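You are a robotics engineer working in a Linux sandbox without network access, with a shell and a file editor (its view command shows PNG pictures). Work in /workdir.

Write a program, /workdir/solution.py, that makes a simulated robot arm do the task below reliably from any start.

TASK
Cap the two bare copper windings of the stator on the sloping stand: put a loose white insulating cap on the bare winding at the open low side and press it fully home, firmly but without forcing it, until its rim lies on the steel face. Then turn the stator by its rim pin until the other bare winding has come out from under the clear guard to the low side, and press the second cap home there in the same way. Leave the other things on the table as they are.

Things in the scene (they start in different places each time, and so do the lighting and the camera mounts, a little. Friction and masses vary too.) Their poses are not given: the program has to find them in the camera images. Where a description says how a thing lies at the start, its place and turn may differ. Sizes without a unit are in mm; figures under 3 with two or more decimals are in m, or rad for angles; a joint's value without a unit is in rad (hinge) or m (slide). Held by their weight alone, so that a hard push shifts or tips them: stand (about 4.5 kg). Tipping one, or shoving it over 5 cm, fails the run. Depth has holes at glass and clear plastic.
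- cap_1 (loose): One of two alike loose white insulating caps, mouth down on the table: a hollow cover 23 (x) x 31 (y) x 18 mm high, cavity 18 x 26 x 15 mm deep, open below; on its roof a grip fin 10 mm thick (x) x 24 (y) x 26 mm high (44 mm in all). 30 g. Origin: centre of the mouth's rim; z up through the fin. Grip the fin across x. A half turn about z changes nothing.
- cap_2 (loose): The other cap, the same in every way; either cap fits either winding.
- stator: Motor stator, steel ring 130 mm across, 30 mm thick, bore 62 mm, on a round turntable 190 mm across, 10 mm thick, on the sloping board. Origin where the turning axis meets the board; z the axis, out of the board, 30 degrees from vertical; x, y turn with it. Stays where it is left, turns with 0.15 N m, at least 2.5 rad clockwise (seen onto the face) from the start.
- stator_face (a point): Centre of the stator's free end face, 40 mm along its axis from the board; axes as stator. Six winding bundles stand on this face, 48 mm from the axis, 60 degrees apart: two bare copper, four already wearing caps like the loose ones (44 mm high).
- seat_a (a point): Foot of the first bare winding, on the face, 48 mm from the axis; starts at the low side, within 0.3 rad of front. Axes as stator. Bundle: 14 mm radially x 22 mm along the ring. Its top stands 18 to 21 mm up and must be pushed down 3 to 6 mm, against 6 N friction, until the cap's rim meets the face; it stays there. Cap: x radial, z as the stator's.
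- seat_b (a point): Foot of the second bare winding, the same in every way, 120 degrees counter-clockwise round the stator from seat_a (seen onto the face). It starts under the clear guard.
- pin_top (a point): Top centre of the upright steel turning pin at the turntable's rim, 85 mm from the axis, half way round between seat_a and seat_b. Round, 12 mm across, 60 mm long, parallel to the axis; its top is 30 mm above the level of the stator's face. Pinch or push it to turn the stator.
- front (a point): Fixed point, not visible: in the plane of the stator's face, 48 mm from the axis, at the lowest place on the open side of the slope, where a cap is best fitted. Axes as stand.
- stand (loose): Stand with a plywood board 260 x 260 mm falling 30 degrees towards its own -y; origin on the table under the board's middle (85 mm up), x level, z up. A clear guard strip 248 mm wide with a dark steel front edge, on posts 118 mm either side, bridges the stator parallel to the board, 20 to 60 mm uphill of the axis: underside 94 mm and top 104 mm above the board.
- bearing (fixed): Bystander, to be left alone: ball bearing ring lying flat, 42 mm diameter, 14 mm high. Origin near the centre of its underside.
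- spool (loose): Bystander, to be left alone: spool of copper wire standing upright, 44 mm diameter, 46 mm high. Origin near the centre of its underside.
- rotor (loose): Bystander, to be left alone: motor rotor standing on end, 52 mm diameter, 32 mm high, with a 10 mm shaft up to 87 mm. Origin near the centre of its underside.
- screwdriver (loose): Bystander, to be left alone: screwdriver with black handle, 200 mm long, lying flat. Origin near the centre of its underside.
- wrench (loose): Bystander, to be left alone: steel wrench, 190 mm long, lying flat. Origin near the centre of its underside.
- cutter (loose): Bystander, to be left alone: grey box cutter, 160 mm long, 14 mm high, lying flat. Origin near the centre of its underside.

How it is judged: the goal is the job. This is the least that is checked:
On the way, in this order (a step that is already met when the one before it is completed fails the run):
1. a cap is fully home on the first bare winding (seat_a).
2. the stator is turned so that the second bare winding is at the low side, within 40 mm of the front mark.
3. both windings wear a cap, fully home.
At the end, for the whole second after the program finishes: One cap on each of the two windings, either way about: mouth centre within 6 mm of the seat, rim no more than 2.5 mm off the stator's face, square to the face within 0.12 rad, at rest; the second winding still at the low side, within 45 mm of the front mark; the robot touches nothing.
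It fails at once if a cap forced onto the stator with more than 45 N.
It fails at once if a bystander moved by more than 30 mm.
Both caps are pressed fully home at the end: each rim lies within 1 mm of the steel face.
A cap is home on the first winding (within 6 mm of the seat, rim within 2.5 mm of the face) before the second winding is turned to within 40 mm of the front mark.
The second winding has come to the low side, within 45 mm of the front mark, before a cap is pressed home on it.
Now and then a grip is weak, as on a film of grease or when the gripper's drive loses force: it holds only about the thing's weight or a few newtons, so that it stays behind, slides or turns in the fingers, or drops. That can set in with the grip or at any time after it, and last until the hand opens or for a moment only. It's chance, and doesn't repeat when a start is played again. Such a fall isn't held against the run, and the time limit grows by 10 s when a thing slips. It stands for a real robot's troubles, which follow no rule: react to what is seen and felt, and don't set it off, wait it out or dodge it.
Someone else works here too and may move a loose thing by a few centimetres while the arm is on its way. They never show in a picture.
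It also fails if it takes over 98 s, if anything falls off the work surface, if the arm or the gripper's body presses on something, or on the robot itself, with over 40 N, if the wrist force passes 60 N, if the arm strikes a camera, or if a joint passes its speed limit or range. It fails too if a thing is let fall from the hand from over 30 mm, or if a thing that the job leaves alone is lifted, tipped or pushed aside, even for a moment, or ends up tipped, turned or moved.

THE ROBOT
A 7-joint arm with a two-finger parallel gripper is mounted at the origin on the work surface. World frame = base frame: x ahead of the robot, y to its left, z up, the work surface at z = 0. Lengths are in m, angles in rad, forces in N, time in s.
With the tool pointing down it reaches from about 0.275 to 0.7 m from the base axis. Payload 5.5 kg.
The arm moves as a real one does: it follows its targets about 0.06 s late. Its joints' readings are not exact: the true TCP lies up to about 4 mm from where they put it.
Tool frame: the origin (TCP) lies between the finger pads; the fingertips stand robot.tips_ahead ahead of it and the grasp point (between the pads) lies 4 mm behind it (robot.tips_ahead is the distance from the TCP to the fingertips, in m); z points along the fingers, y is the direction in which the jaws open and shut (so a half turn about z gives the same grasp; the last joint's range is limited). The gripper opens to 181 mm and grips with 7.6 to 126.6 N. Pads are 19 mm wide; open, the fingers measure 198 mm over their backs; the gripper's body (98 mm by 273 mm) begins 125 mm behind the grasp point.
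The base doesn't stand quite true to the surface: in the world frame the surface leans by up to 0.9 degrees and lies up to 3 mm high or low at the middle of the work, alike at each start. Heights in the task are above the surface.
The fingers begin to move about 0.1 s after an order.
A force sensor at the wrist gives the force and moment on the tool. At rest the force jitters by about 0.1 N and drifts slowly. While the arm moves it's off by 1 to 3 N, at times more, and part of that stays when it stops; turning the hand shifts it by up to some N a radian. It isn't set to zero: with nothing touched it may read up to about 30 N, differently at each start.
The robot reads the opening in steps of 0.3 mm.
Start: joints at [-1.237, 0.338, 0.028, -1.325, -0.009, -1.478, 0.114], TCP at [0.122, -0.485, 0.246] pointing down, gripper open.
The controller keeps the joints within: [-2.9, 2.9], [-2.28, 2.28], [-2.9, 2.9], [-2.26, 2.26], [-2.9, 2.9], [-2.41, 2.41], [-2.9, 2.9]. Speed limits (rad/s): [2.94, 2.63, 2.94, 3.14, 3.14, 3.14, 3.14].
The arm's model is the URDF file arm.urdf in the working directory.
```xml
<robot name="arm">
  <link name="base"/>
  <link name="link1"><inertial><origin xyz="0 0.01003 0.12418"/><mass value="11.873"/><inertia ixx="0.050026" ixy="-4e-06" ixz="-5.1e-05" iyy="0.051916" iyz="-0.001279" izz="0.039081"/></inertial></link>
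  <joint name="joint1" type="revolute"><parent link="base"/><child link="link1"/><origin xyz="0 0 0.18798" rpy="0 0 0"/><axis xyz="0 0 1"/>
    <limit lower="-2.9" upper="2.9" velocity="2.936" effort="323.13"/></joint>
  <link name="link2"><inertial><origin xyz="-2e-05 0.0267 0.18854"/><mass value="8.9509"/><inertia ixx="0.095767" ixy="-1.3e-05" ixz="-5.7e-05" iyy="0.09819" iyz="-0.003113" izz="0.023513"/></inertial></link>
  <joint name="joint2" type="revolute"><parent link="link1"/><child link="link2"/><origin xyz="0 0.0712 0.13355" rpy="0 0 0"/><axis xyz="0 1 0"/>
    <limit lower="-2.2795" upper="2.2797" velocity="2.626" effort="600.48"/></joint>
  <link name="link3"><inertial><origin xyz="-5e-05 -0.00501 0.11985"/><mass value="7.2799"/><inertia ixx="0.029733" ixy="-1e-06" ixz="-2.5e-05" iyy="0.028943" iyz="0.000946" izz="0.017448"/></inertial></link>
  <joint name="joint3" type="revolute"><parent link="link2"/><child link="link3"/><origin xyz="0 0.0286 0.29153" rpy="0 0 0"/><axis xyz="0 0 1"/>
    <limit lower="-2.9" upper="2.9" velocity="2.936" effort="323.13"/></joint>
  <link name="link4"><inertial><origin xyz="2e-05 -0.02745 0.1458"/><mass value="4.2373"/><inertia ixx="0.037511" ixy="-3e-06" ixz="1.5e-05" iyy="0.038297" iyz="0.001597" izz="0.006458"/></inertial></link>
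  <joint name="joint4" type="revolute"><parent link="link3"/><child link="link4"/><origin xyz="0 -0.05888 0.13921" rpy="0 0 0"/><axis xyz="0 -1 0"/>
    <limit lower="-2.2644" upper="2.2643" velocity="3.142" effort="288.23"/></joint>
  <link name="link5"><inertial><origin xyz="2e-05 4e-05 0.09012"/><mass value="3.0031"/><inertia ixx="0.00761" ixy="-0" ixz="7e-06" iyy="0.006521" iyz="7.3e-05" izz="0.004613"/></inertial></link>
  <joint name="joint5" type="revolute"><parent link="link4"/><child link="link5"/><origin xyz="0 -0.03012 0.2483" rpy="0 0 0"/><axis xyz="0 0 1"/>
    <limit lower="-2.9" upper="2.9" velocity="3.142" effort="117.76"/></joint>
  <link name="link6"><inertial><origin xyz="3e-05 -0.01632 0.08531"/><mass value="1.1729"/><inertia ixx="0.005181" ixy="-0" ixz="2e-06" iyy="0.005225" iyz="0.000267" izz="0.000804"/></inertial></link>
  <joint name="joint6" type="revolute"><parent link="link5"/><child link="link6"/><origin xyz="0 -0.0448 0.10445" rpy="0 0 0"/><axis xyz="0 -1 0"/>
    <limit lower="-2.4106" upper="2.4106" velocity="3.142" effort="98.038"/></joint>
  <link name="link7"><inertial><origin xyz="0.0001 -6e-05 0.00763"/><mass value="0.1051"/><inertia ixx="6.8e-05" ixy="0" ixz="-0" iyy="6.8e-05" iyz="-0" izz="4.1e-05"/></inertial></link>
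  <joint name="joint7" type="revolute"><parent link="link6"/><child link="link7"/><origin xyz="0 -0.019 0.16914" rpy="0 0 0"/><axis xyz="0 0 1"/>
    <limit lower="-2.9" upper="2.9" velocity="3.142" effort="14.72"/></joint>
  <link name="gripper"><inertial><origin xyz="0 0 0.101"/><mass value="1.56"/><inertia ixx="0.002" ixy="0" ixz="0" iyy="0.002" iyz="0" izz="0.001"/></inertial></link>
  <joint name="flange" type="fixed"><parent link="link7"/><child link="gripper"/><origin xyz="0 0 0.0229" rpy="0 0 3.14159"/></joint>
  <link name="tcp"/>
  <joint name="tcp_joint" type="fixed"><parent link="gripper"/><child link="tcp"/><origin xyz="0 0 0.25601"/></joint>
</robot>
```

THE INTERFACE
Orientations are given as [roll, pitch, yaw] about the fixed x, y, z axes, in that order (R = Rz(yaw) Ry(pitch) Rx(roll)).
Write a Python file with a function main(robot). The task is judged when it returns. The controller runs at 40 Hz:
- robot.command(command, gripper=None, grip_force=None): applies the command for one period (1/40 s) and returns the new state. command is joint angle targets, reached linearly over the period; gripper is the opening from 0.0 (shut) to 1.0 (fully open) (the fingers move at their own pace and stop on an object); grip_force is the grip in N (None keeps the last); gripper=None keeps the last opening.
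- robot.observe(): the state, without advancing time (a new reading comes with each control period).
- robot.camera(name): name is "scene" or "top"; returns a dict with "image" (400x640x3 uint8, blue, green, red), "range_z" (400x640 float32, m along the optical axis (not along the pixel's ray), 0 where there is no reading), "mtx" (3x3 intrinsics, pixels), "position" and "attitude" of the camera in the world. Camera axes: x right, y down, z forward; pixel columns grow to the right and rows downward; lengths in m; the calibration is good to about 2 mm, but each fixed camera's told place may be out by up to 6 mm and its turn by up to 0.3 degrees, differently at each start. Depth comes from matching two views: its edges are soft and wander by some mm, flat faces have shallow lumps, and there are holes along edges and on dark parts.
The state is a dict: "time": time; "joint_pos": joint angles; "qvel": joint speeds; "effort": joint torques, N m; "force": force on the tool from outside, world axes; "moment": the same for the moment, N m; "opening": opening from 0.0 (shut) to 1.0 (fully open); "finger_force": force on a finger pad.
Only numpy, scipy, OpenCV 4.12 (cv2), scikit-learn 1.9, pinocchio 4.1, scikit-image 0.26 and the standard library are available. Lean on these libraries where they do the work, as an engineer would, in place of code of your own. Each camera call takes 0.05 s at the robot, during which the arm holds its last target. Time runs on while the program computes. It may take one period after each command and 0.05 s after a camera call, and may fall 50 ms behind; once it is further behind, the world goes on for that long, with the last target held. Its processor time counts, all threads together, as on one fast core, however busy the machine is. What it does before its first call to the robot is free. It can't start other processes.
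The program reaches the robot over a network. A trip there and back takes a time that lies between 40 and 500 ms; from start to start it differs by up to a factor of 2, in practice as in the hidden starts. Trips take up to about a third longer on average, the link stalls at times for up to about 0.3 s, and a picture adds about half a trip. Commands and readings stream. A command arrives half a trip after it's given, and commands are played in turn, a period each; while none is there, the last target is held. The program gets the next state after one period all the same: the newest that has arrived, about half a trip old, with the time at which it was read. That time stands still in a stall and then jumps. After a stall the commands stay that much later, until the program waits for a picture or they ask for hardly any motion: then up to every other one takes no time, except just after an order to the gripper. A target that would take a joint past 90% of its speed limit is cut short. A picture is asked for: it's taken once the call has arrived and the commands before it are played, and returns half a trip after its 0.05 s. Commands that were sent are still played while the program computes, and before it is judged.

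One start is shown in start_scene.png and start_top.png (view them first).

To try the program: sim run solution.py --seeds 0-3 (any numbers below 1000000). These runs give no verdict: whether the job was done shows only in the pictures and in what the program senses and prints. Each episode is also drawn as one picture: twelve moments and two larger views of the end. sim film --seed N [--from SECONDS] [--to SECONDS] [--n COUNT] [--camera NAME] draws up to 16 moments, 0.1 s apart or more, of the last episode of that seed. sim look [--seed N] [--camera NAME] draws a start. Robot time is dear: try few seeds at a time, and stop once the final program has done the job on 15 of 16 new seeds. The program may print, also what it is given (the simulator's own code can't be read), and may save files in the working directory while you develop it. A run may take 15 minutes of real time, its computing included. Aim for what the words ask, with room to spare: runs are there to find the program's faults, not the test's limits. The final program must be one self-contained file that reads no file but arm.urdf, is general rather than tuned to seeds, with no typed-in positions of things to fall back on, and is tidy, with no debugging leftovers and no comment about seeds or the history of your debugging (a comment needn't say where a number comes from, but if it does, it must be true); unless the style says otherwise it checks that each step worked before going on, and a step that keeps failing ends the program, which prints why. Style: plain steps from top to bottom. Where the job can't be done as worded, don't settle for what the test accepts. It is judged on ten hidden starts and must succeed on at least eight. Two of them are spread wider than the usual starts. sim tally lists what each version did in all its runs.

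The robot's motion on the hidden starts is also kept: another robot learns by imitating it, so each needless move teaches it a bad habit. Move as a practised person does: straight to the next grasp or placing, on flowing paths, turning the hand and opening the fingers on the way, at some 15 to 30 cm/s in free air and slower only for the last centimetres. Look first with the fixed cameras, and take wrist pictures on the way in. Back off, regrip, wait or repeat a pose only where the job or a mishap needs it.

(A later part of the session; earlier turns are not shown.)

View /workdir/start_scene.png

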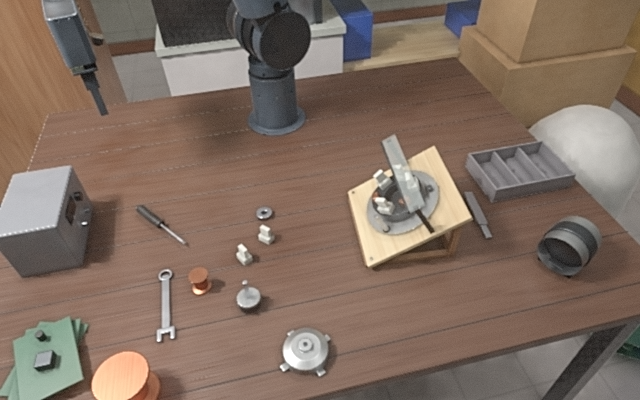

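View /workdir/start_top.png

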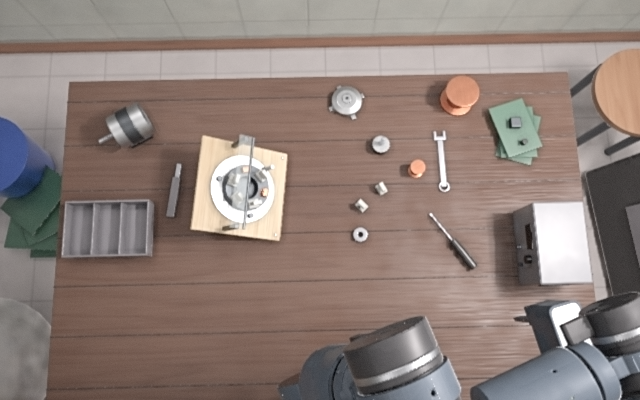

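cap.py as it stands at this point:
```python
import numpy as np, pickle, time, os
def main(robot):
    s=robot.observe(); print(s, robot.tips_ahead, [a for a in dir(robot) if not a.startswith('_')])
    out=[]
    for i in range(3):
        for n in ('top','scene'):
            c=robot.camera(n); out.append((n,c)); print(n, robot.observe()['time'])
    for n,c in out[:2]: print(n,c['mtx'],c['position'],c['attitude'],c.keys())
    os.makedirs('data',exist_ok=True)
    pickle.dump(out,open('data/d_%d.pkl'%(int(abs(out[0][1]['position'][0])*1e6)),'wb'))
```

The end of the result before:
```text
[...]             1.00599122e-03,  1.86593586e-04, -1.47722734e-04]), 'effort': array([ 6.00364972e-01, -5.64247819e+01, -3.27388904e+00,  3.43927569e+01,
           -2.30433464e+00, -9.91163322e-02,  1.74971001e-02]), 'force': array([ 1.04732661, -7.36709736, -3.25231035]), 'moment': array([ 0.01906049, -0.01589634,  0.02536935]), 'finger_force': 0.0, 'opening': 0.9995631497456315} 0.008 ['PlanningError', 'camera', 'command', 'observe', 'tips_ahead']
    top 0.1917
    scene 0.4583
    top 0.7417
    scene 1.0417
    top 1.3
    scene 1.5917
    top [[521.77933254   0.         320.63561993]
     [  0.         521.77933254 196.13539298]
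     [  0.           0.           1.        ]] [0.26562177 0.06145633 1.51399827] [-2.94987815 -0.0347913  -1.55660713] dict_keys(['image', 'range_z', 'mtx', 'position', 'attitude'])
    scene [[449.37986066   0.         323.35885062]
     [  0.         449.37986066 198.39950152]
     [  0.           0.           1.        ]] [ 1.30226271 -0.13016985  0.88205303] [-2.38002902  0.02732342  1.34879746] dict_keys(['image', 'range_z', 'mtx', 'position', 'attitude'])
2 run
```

```bash
cd /workdir; rm -rf data; cat > cap.py <<'E'
import numpy as np, pickle, time, os
def main(robot):
    out=[]
    for i in range(2):
        for n in ('top','scene'):
            c=robot.camera(n); out.append((n,c))
    os.makedirs('data',exist_ok=True)
    f='data/d_%d.pkl'%(int(abs(out[0][1]['position'][0])*1e7))
    print(f, robot.observe()['time'])
    pickle.dump(out,open(f,'wb'))
E
sim run cap.py --seeds 0-11 | tee log0.txt | grep -v peaks; ls pics
```

```text
seed 0: ran (2.42 s)
  printed:
    data/d_2663209.pkl 1.0417
seed 1: ran (2.41 s)
  printed:
    data/d_2656217.pkl 1.0417
seed 2: ran (2.43 s)
  printed:
    data/d_2634453.pkl 1.0583
seed 3: ran (2.11 s)
  printed:
    data/d_2924562.pkl 0.7583
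seed 4: ran (2.06 s)
  printed:
    data/d_2823884.pkl 0.7083
seed 5: ran (2.2 s)
  printed:
    data/d_2695628.pkl 0.8417
seed 6: ran (2.13 s)
  printed:
    data/d_2612660.pkl 0.7833
seed 7: ran (2.13 s)
  printed:
    data/d_2505119.pkl 0.7833
seed 8: ran (2.18 s)
  printed:
    data/d_2657036.pkl 0.8167
seed 9: ran (2.19 s)
  printed:
    data/d_2804153.pkl 0.8417
seed 10: ran (2.13 s)
  printed:
    data/d_2620375.pkl 0.7833
seed 11: ran (2.43 s)
  printed:
    data/d_2770841.pkl 1.05
12 run
```

```bash
cd /workdir; i=0; for f in $(grep -o 'data/d_.*pkl' log0.txt); do mv $f data/s$i.pkl; i=$((i+1)); done
cat > v.py <<'E'
import pickle,cv2,numpy as np
for n,k in (('top',0),('scene',1)):
    ims=[pickle.load(open(f'data/s{i}.pkl','rb'))[k][1]['image'] for i in range(12)]
    cv2.imwrite(f'm_{n}.png',np.vstack([np.hstack(ims[r*3:r*3+3]) for r in range(4)]))
E
python v.py; ls pics
```

View /workdir/m_top.png

View /workdir/m_scene.png

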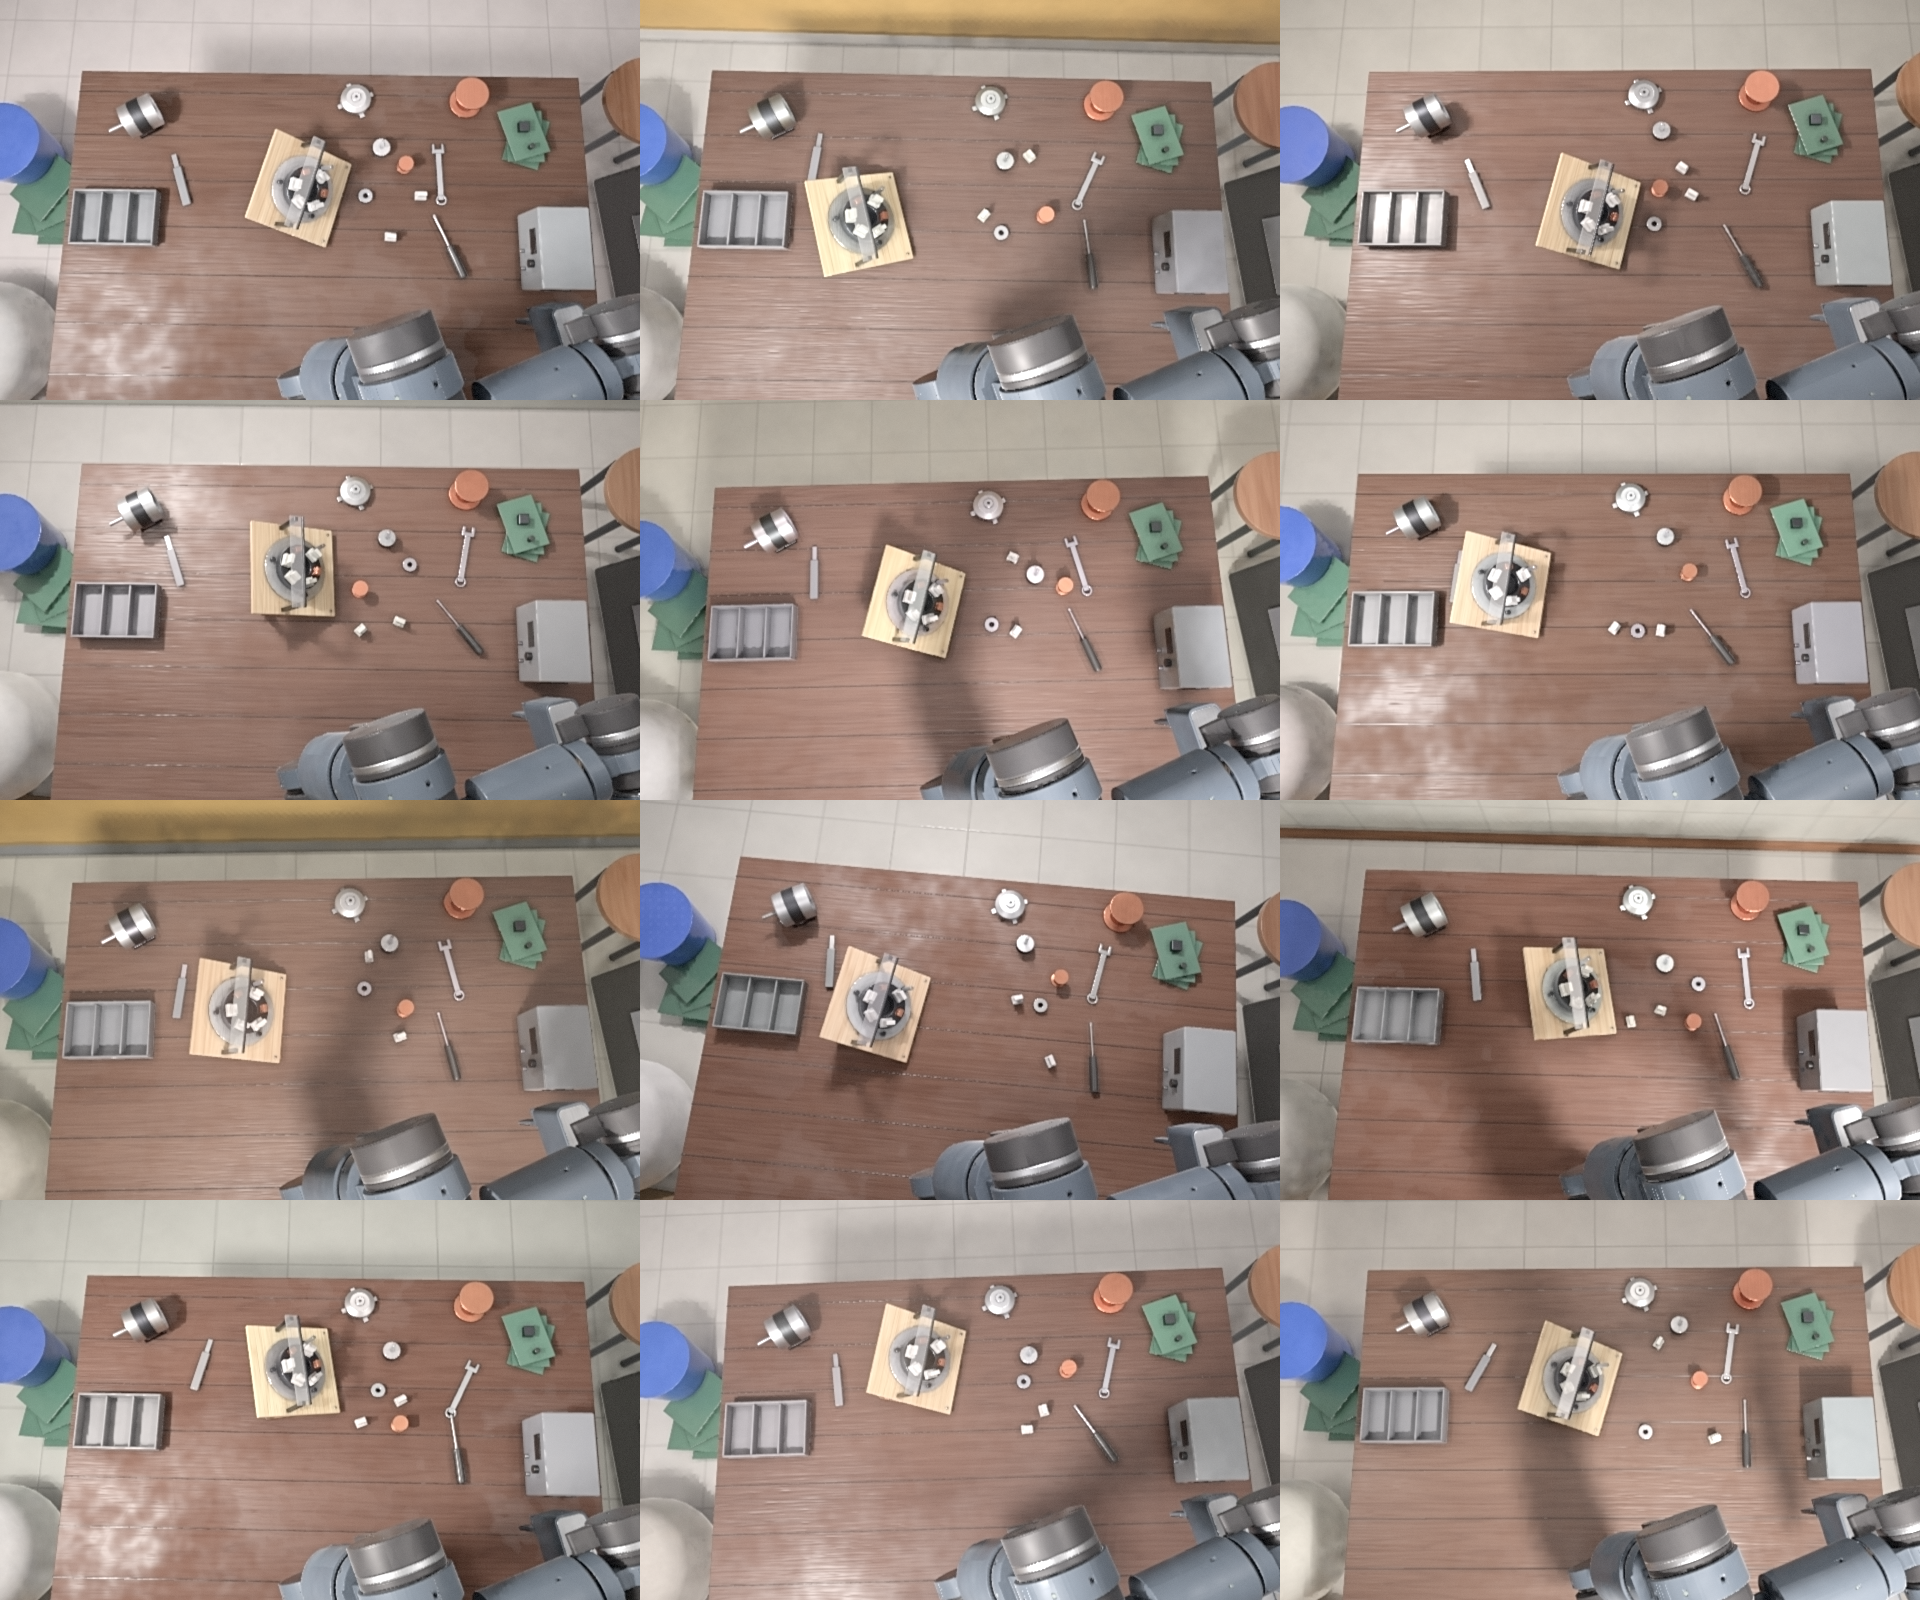

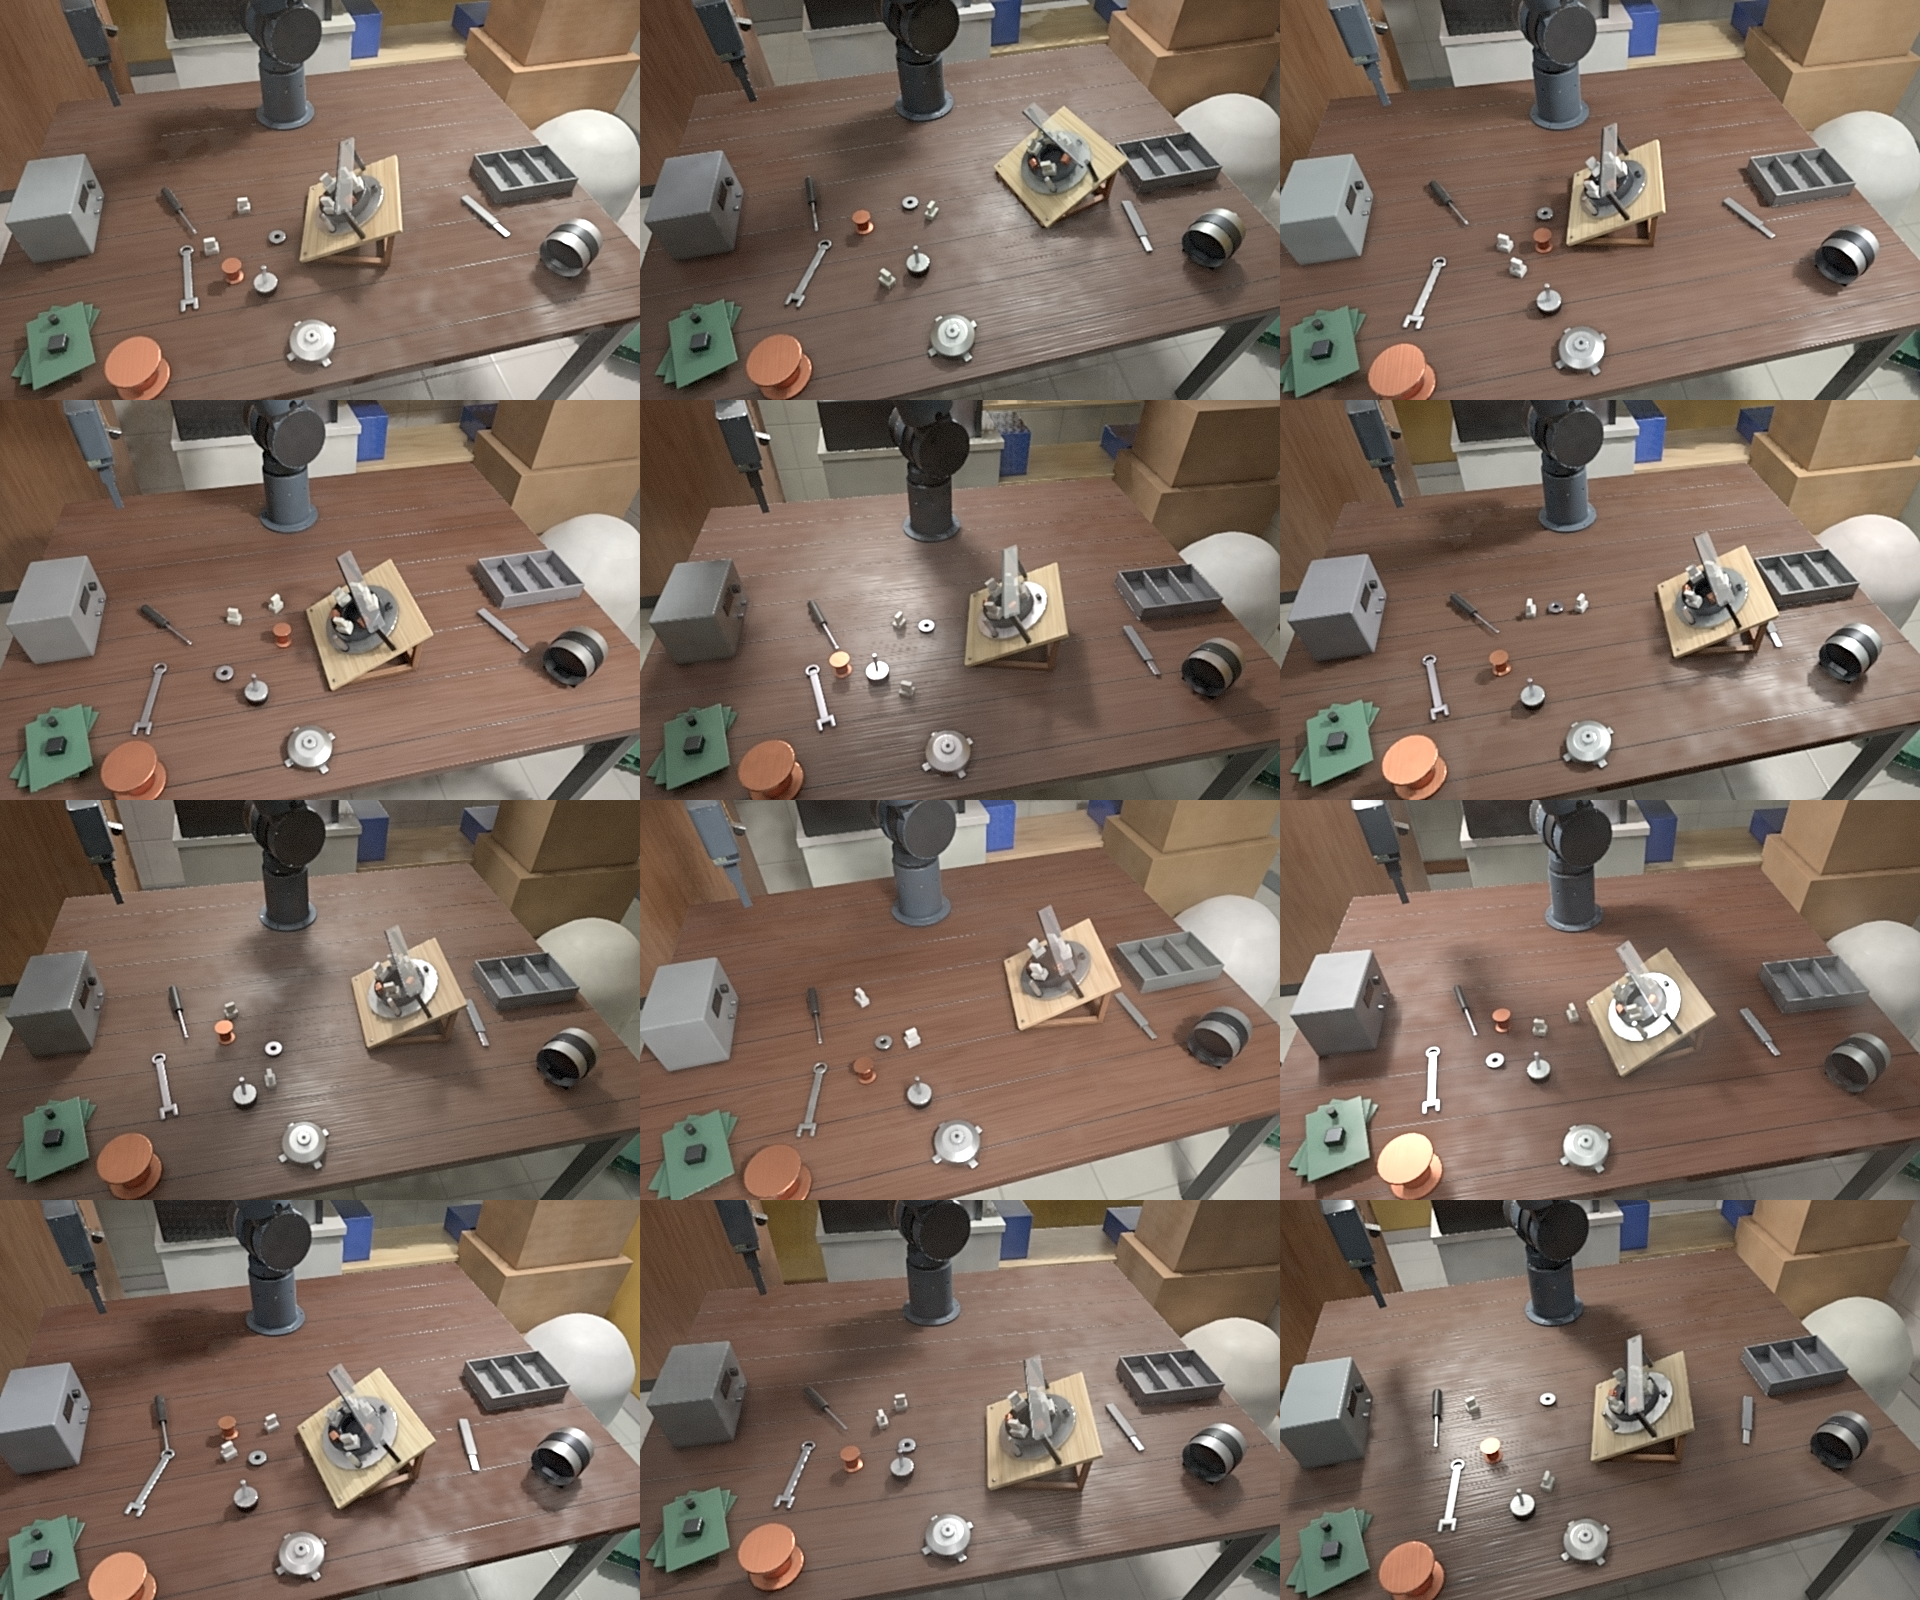

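```bash
cd /workdir; cat > u.py <<'E'
import pickle,cv2,numpy as np
from scipy.spatial.transform import Rotation as Rot
def load(i): return [c for n,c in pickle.load(open(f'data/s{i}.pkl','rb'))]
def cloud(c):
    K=c['mtx'];z=c['range_z'];v,u=np.mgrid[:400,:640]
    p=np.stack([(u-K[0,2])/K[0,0]*z,(v-K[1,2])/K[1,1]*z,z],-1)
    return p@Rot.from_euler('xyz',c['attitude']).as_matrix().T+c['position']
E
cat > v.py <<'E'
from u import *
rows=[]
for s,boxes in ((0,[(235,120),(290,135)]),(3,[(230,105),(300,145)])):
  d=load(s)
  for k in (0,1):
    x,y=boxes[k]; c=d[k]; P=cloud(c); h=P[...,2]
    col=cv2.applyColorMap(np.clip(h/0.22*255,0,255).astype(np.uint8),cv2.COLORMAP_TURBO); col[c['range_z']==0]=0
    f=lambda a,i:cv2.resize(a[y:y+135,x:x+135],None,fx=6,fy=6,interpolation=i)
    rows.append(np.hstack([f(c['image'],cv2.INTER_CUBIC),f(col,cv2.INTER_NEAREST)]))
cv2.imwrite('a.png',np.vstack(rows[:2]));cv2.imwrite('b.png',np.vstack(rows[2:]))
d=load(0)
for k in (0,1):
  a,b=d[k],d[k+2]; m=(a['range_z']>0)&(b['range_z']>0)
  print(np.percentile(np.abs(a['range_z']-b['range_z'])[m],[50,90]), np.std(a['image'].astype(float)-b['image']), a['position']-b['position'])
E
python v.py
```

View /workdir/a.png

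View /workdir/b.png

```text
[0.00437236 0.01366745] 1.8625393910775045 [0. 0. 0.]
[0.00323439 0.01069074] 3.2479402487217177 [0. 0. 0.]
```

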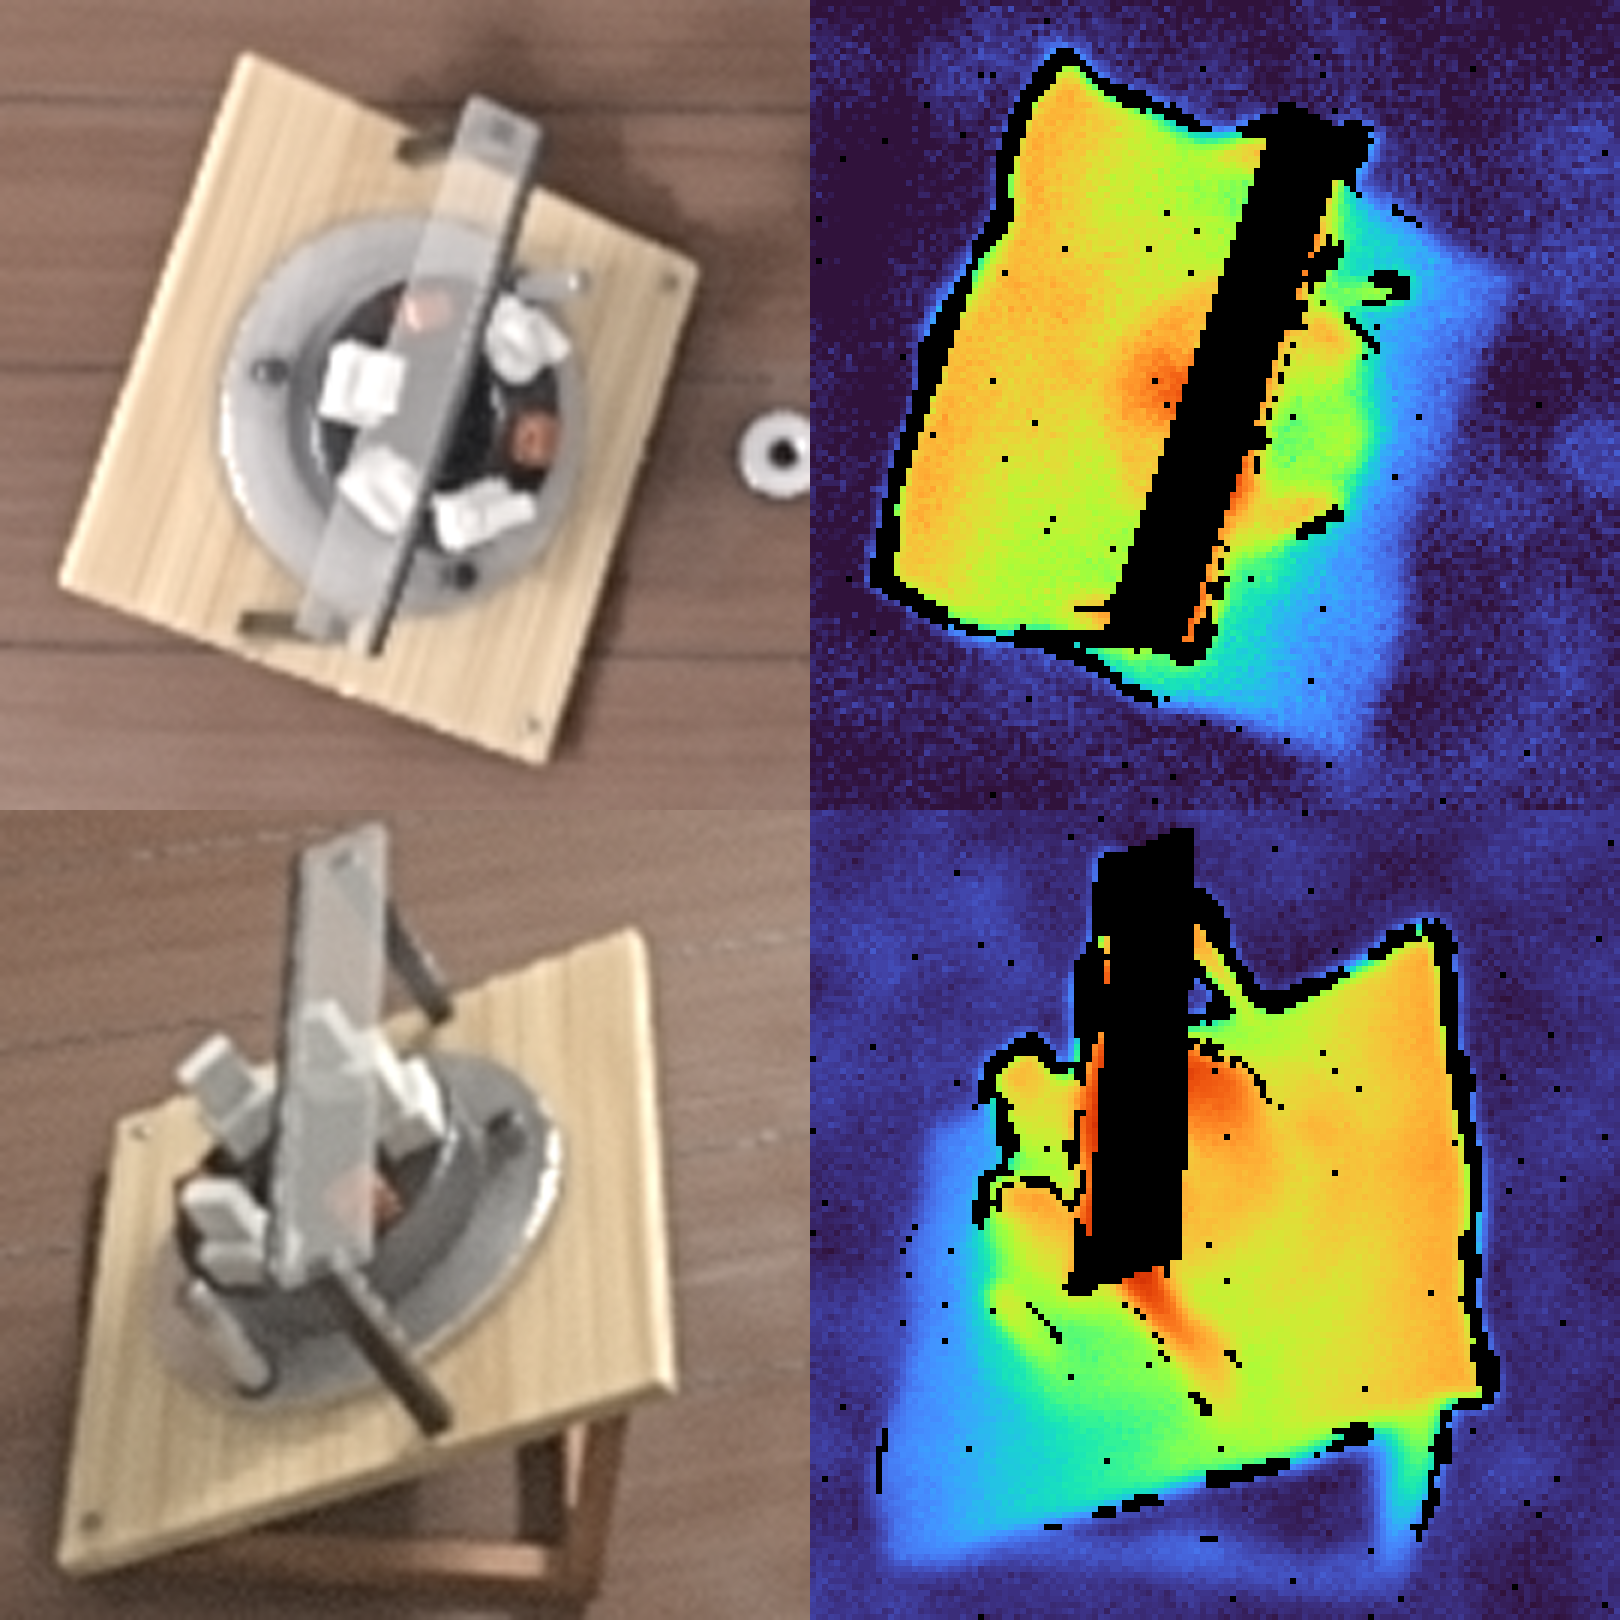

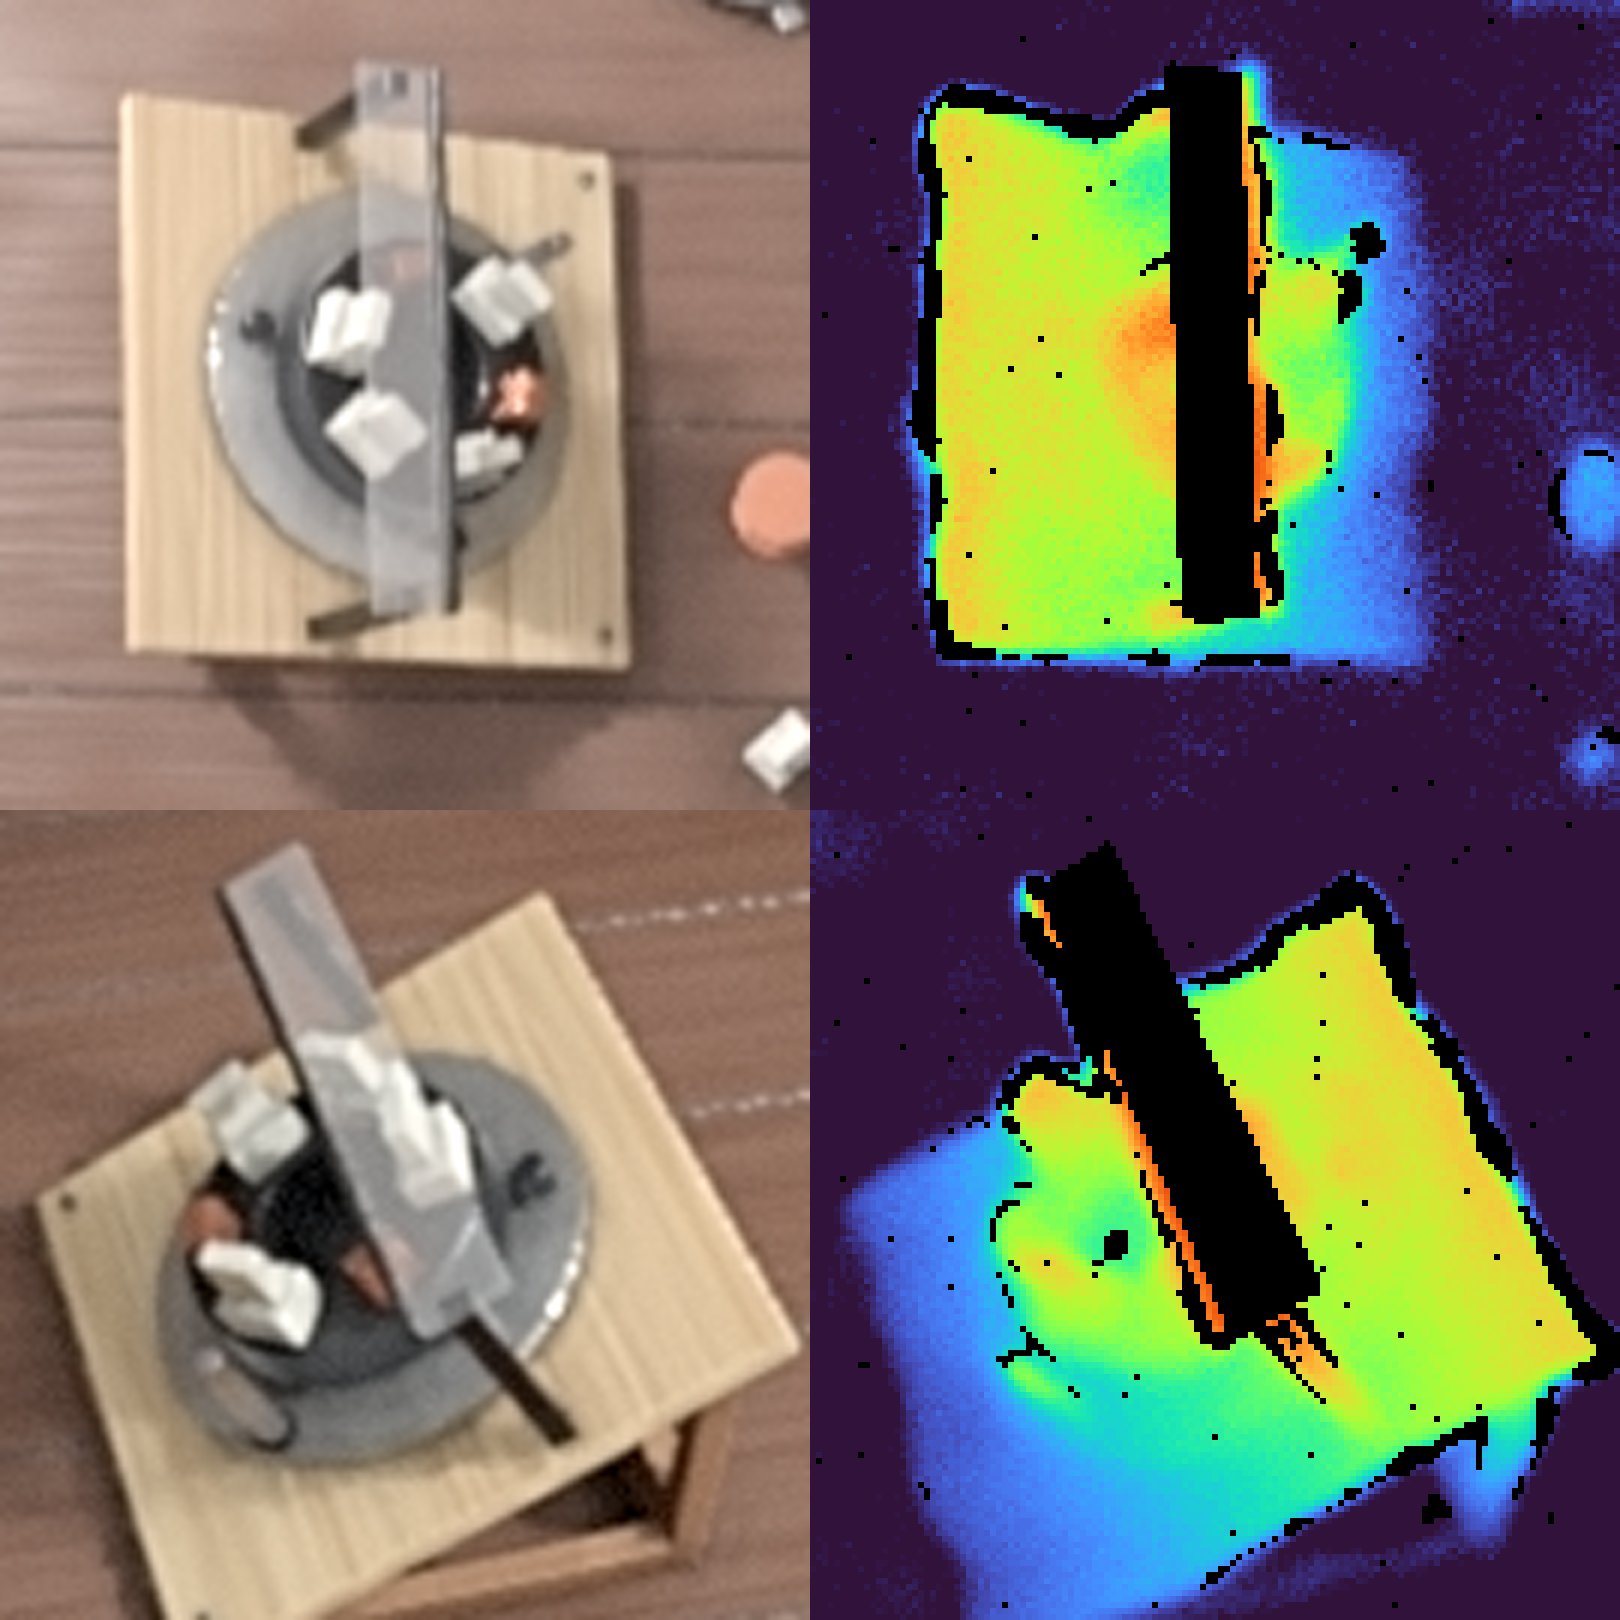

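```bash
cd /workdir; cat > arm0.py <<'E'
import numpy as np, pinocchio as pin, pickle, os
from scipy.spatial.transform import Rotation as Rot
M=pin.buildModelFromUrdf('arm.urdf'); D=M.createData(); T=M.getFrameId('tcp')
def fk(q):
    pin.framesForwardKinematics(M,D,np.asarray(q)); return D.oMf[T].translation.copy(),D.oMf[T].rotation.copy()
def ori(p): return (Rot.from_rotvec([p[3],p[4],0])*Rot.from_euler('xz',[np.pi,p[5]])).as_matrix()
def ik(p,q):
    R=ori(p); q=q.copy()
    for i in range(30):
        x,r=fk(q); e=np.r_[p[:3]-x,pin.log3(R@r.T)]
        J=pin.computeFrameJacobian(M,D,q,T,pin.LOCAL_WORLD_ALIGNED)
        Jp=J.T@np.linalg.inv(J@J.T+1e-6*np.eye(6)); n=np.zeros(7); n[2]=-0.02*q[2]*(i==0)
        q+=Jp@e+n-Jp@(J@n)
        if np.abs(e).max()<1e-6: break
    return q
E
cat arm0.py > e1.py; cat >> e1.py <<'E'
PTS={2656217:[(295,150),(300,270),(420,145),(410,270)],2695628:[(320,155),(310,270),(420,140),(400,270)],2804153:[(430,150),(420,270),(300,270),(200,245)]}
def main(robot):
    c=robot.camera('top'); key=int(abs(c['position'][0])*1e7)
    s=robot.observe(); q=s['joint_pos'].copy(); x,R=fk(q)
    p=np.r_[x,0,0,np.arctan2(R[1,0],R[0,0])]; print(p)
    log=[];pics=[]
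    def go(t,T_,g=None):
        nonlocal p,q
        n=int(T_*40); p0=p.copy()
        for i in range(1,n+1):
            u=i/n; p=p0+(t-p0)*(10*u**3-15*u**4+6*u**5); q=ik(p,q); s=robot.command(q,g); log.append((p.copy(),s))
        return s
    def pic():
        a=robot.camera('scene');b=robot.camera('top');pics.append((a,b,robot.observe(),p.copy()))
    pic()
    Rc=Rot.from_euler('xyz',c['attitude']).as_matrix()
    for k,(u,v) in enumerate(PTS[key]):
        d=Rc@np.linalg.solve(c['mtx'],[u,v,1]); w=c['position']-d*c['position'][2]/d[2]
        spin=np.pi/2 if w[1]>0 and key!=2804153 else np.pi
        spin+=np.pi*np.round((p[5]-spin)/np.pi)
        go(np.r_[w[:2],0.14,0,0,spin],2.2,[0.25,0.06,0.15,0.25][k]); go(p.copy(),0.5); pic()
        go(np.r_[w[:2],0.022,0,0,spin],1.0,0.0); s=go(p.copy(),0.6); f0=s['force']; n0=len(log)
        while s['force'][2]-f0[2]<4 and p[2]>-0.01:
            p[2]-=0.003/40; q=ik(p,q); s=robot.command(q); log.append((p.copy(),s))
        s=go(p.copy(),0.6)
        a=np.array([[l[0][2],fk(l[1]['joint_pos'])[0][2],l[1]['force'][2]-f0[2]] for l in log[n0:]])
        i=np.argmax(a[:,2]>0.7)
        print('touch',w[:2].round(3),'z',(a[i,1]-0.008).round(5),'end cmd,meas,F',a[-1].round(5), 'K',a[-1,2]/(a[i,1]-a[-1,0])/1000)
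        go(np.r_[w[:2],0.14,0,0,spin],0.9)
    pickle.dump((log,pics),open(f'data/e1_{key}.pkl','wb'))
E
sim run e1.py --seeds 1,5,9 || true
```

```text
seed 1: stopped at 22.85 s: the force at the wrist passed 60 N (22.85 s)
  peaks (forces smoothed over 0.04 s; joint_speed as a share of its limit): {'wrist_N': 60.01, 'joint_speed': 0.58}
  printed:
    [ 0.12212871 -0.48457423  0.24604475  0.          0.         -1.32395888]
    touch [0.7   0.092] z 0.00816 end cmd,meas,F [6.930000e-03 7.590000e-03 1.227687e+01] K 1.329239324461802
    touch [0.343 0.069] z -0.00051 end cmd,meas,F [6.780000e-03 7.260000e-03 5.403106e+01] K 75.0814918939806
seed 5: stopped at 21.97 s: the force at the wrist passed 60 N (21.97 s)
  peaks (forces smoothed over 0.04 s; joint_speed as a share of its limit): {'wrist_N': 60.13, 'joint_speed': 0.53}
  printed:
    [ 0.1221267  -0.48457479  0.24604563  0.          0.         -1.32396062]
    touch [0.679 0.012] z 0.01312 end cmd,meas,F [8.130000e-03 8.650000e-03 1.090585e+01] K 0.8395308104455627
seed 9: stopped at 3.03 s: the force at the wrist passed 60 N (3.03 s)
  peaks (forces smoothed over 0.04 s; joint_speed as a share of its limit): {'wrist_N': 66.85, 'joint_speed': 0.99}; upsets: ['cap_1 was moved 22 mm at 2.6 s']
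  printed:
    [ 0.12212861 -0.48457579  0.24604731  0.          0.         -1.32395821]
seed 1 drawn, picture: /workdir/pics/film_17_1.png
seed 5 drawn, picture: /workdir/pics/film_17_5.png
seed 9 drawn, picture: /workdir/pics/film_17_9.png
3 run
```

View /workdir/pics/film_17_1.png

View /workdir/pics/film_17_9.png

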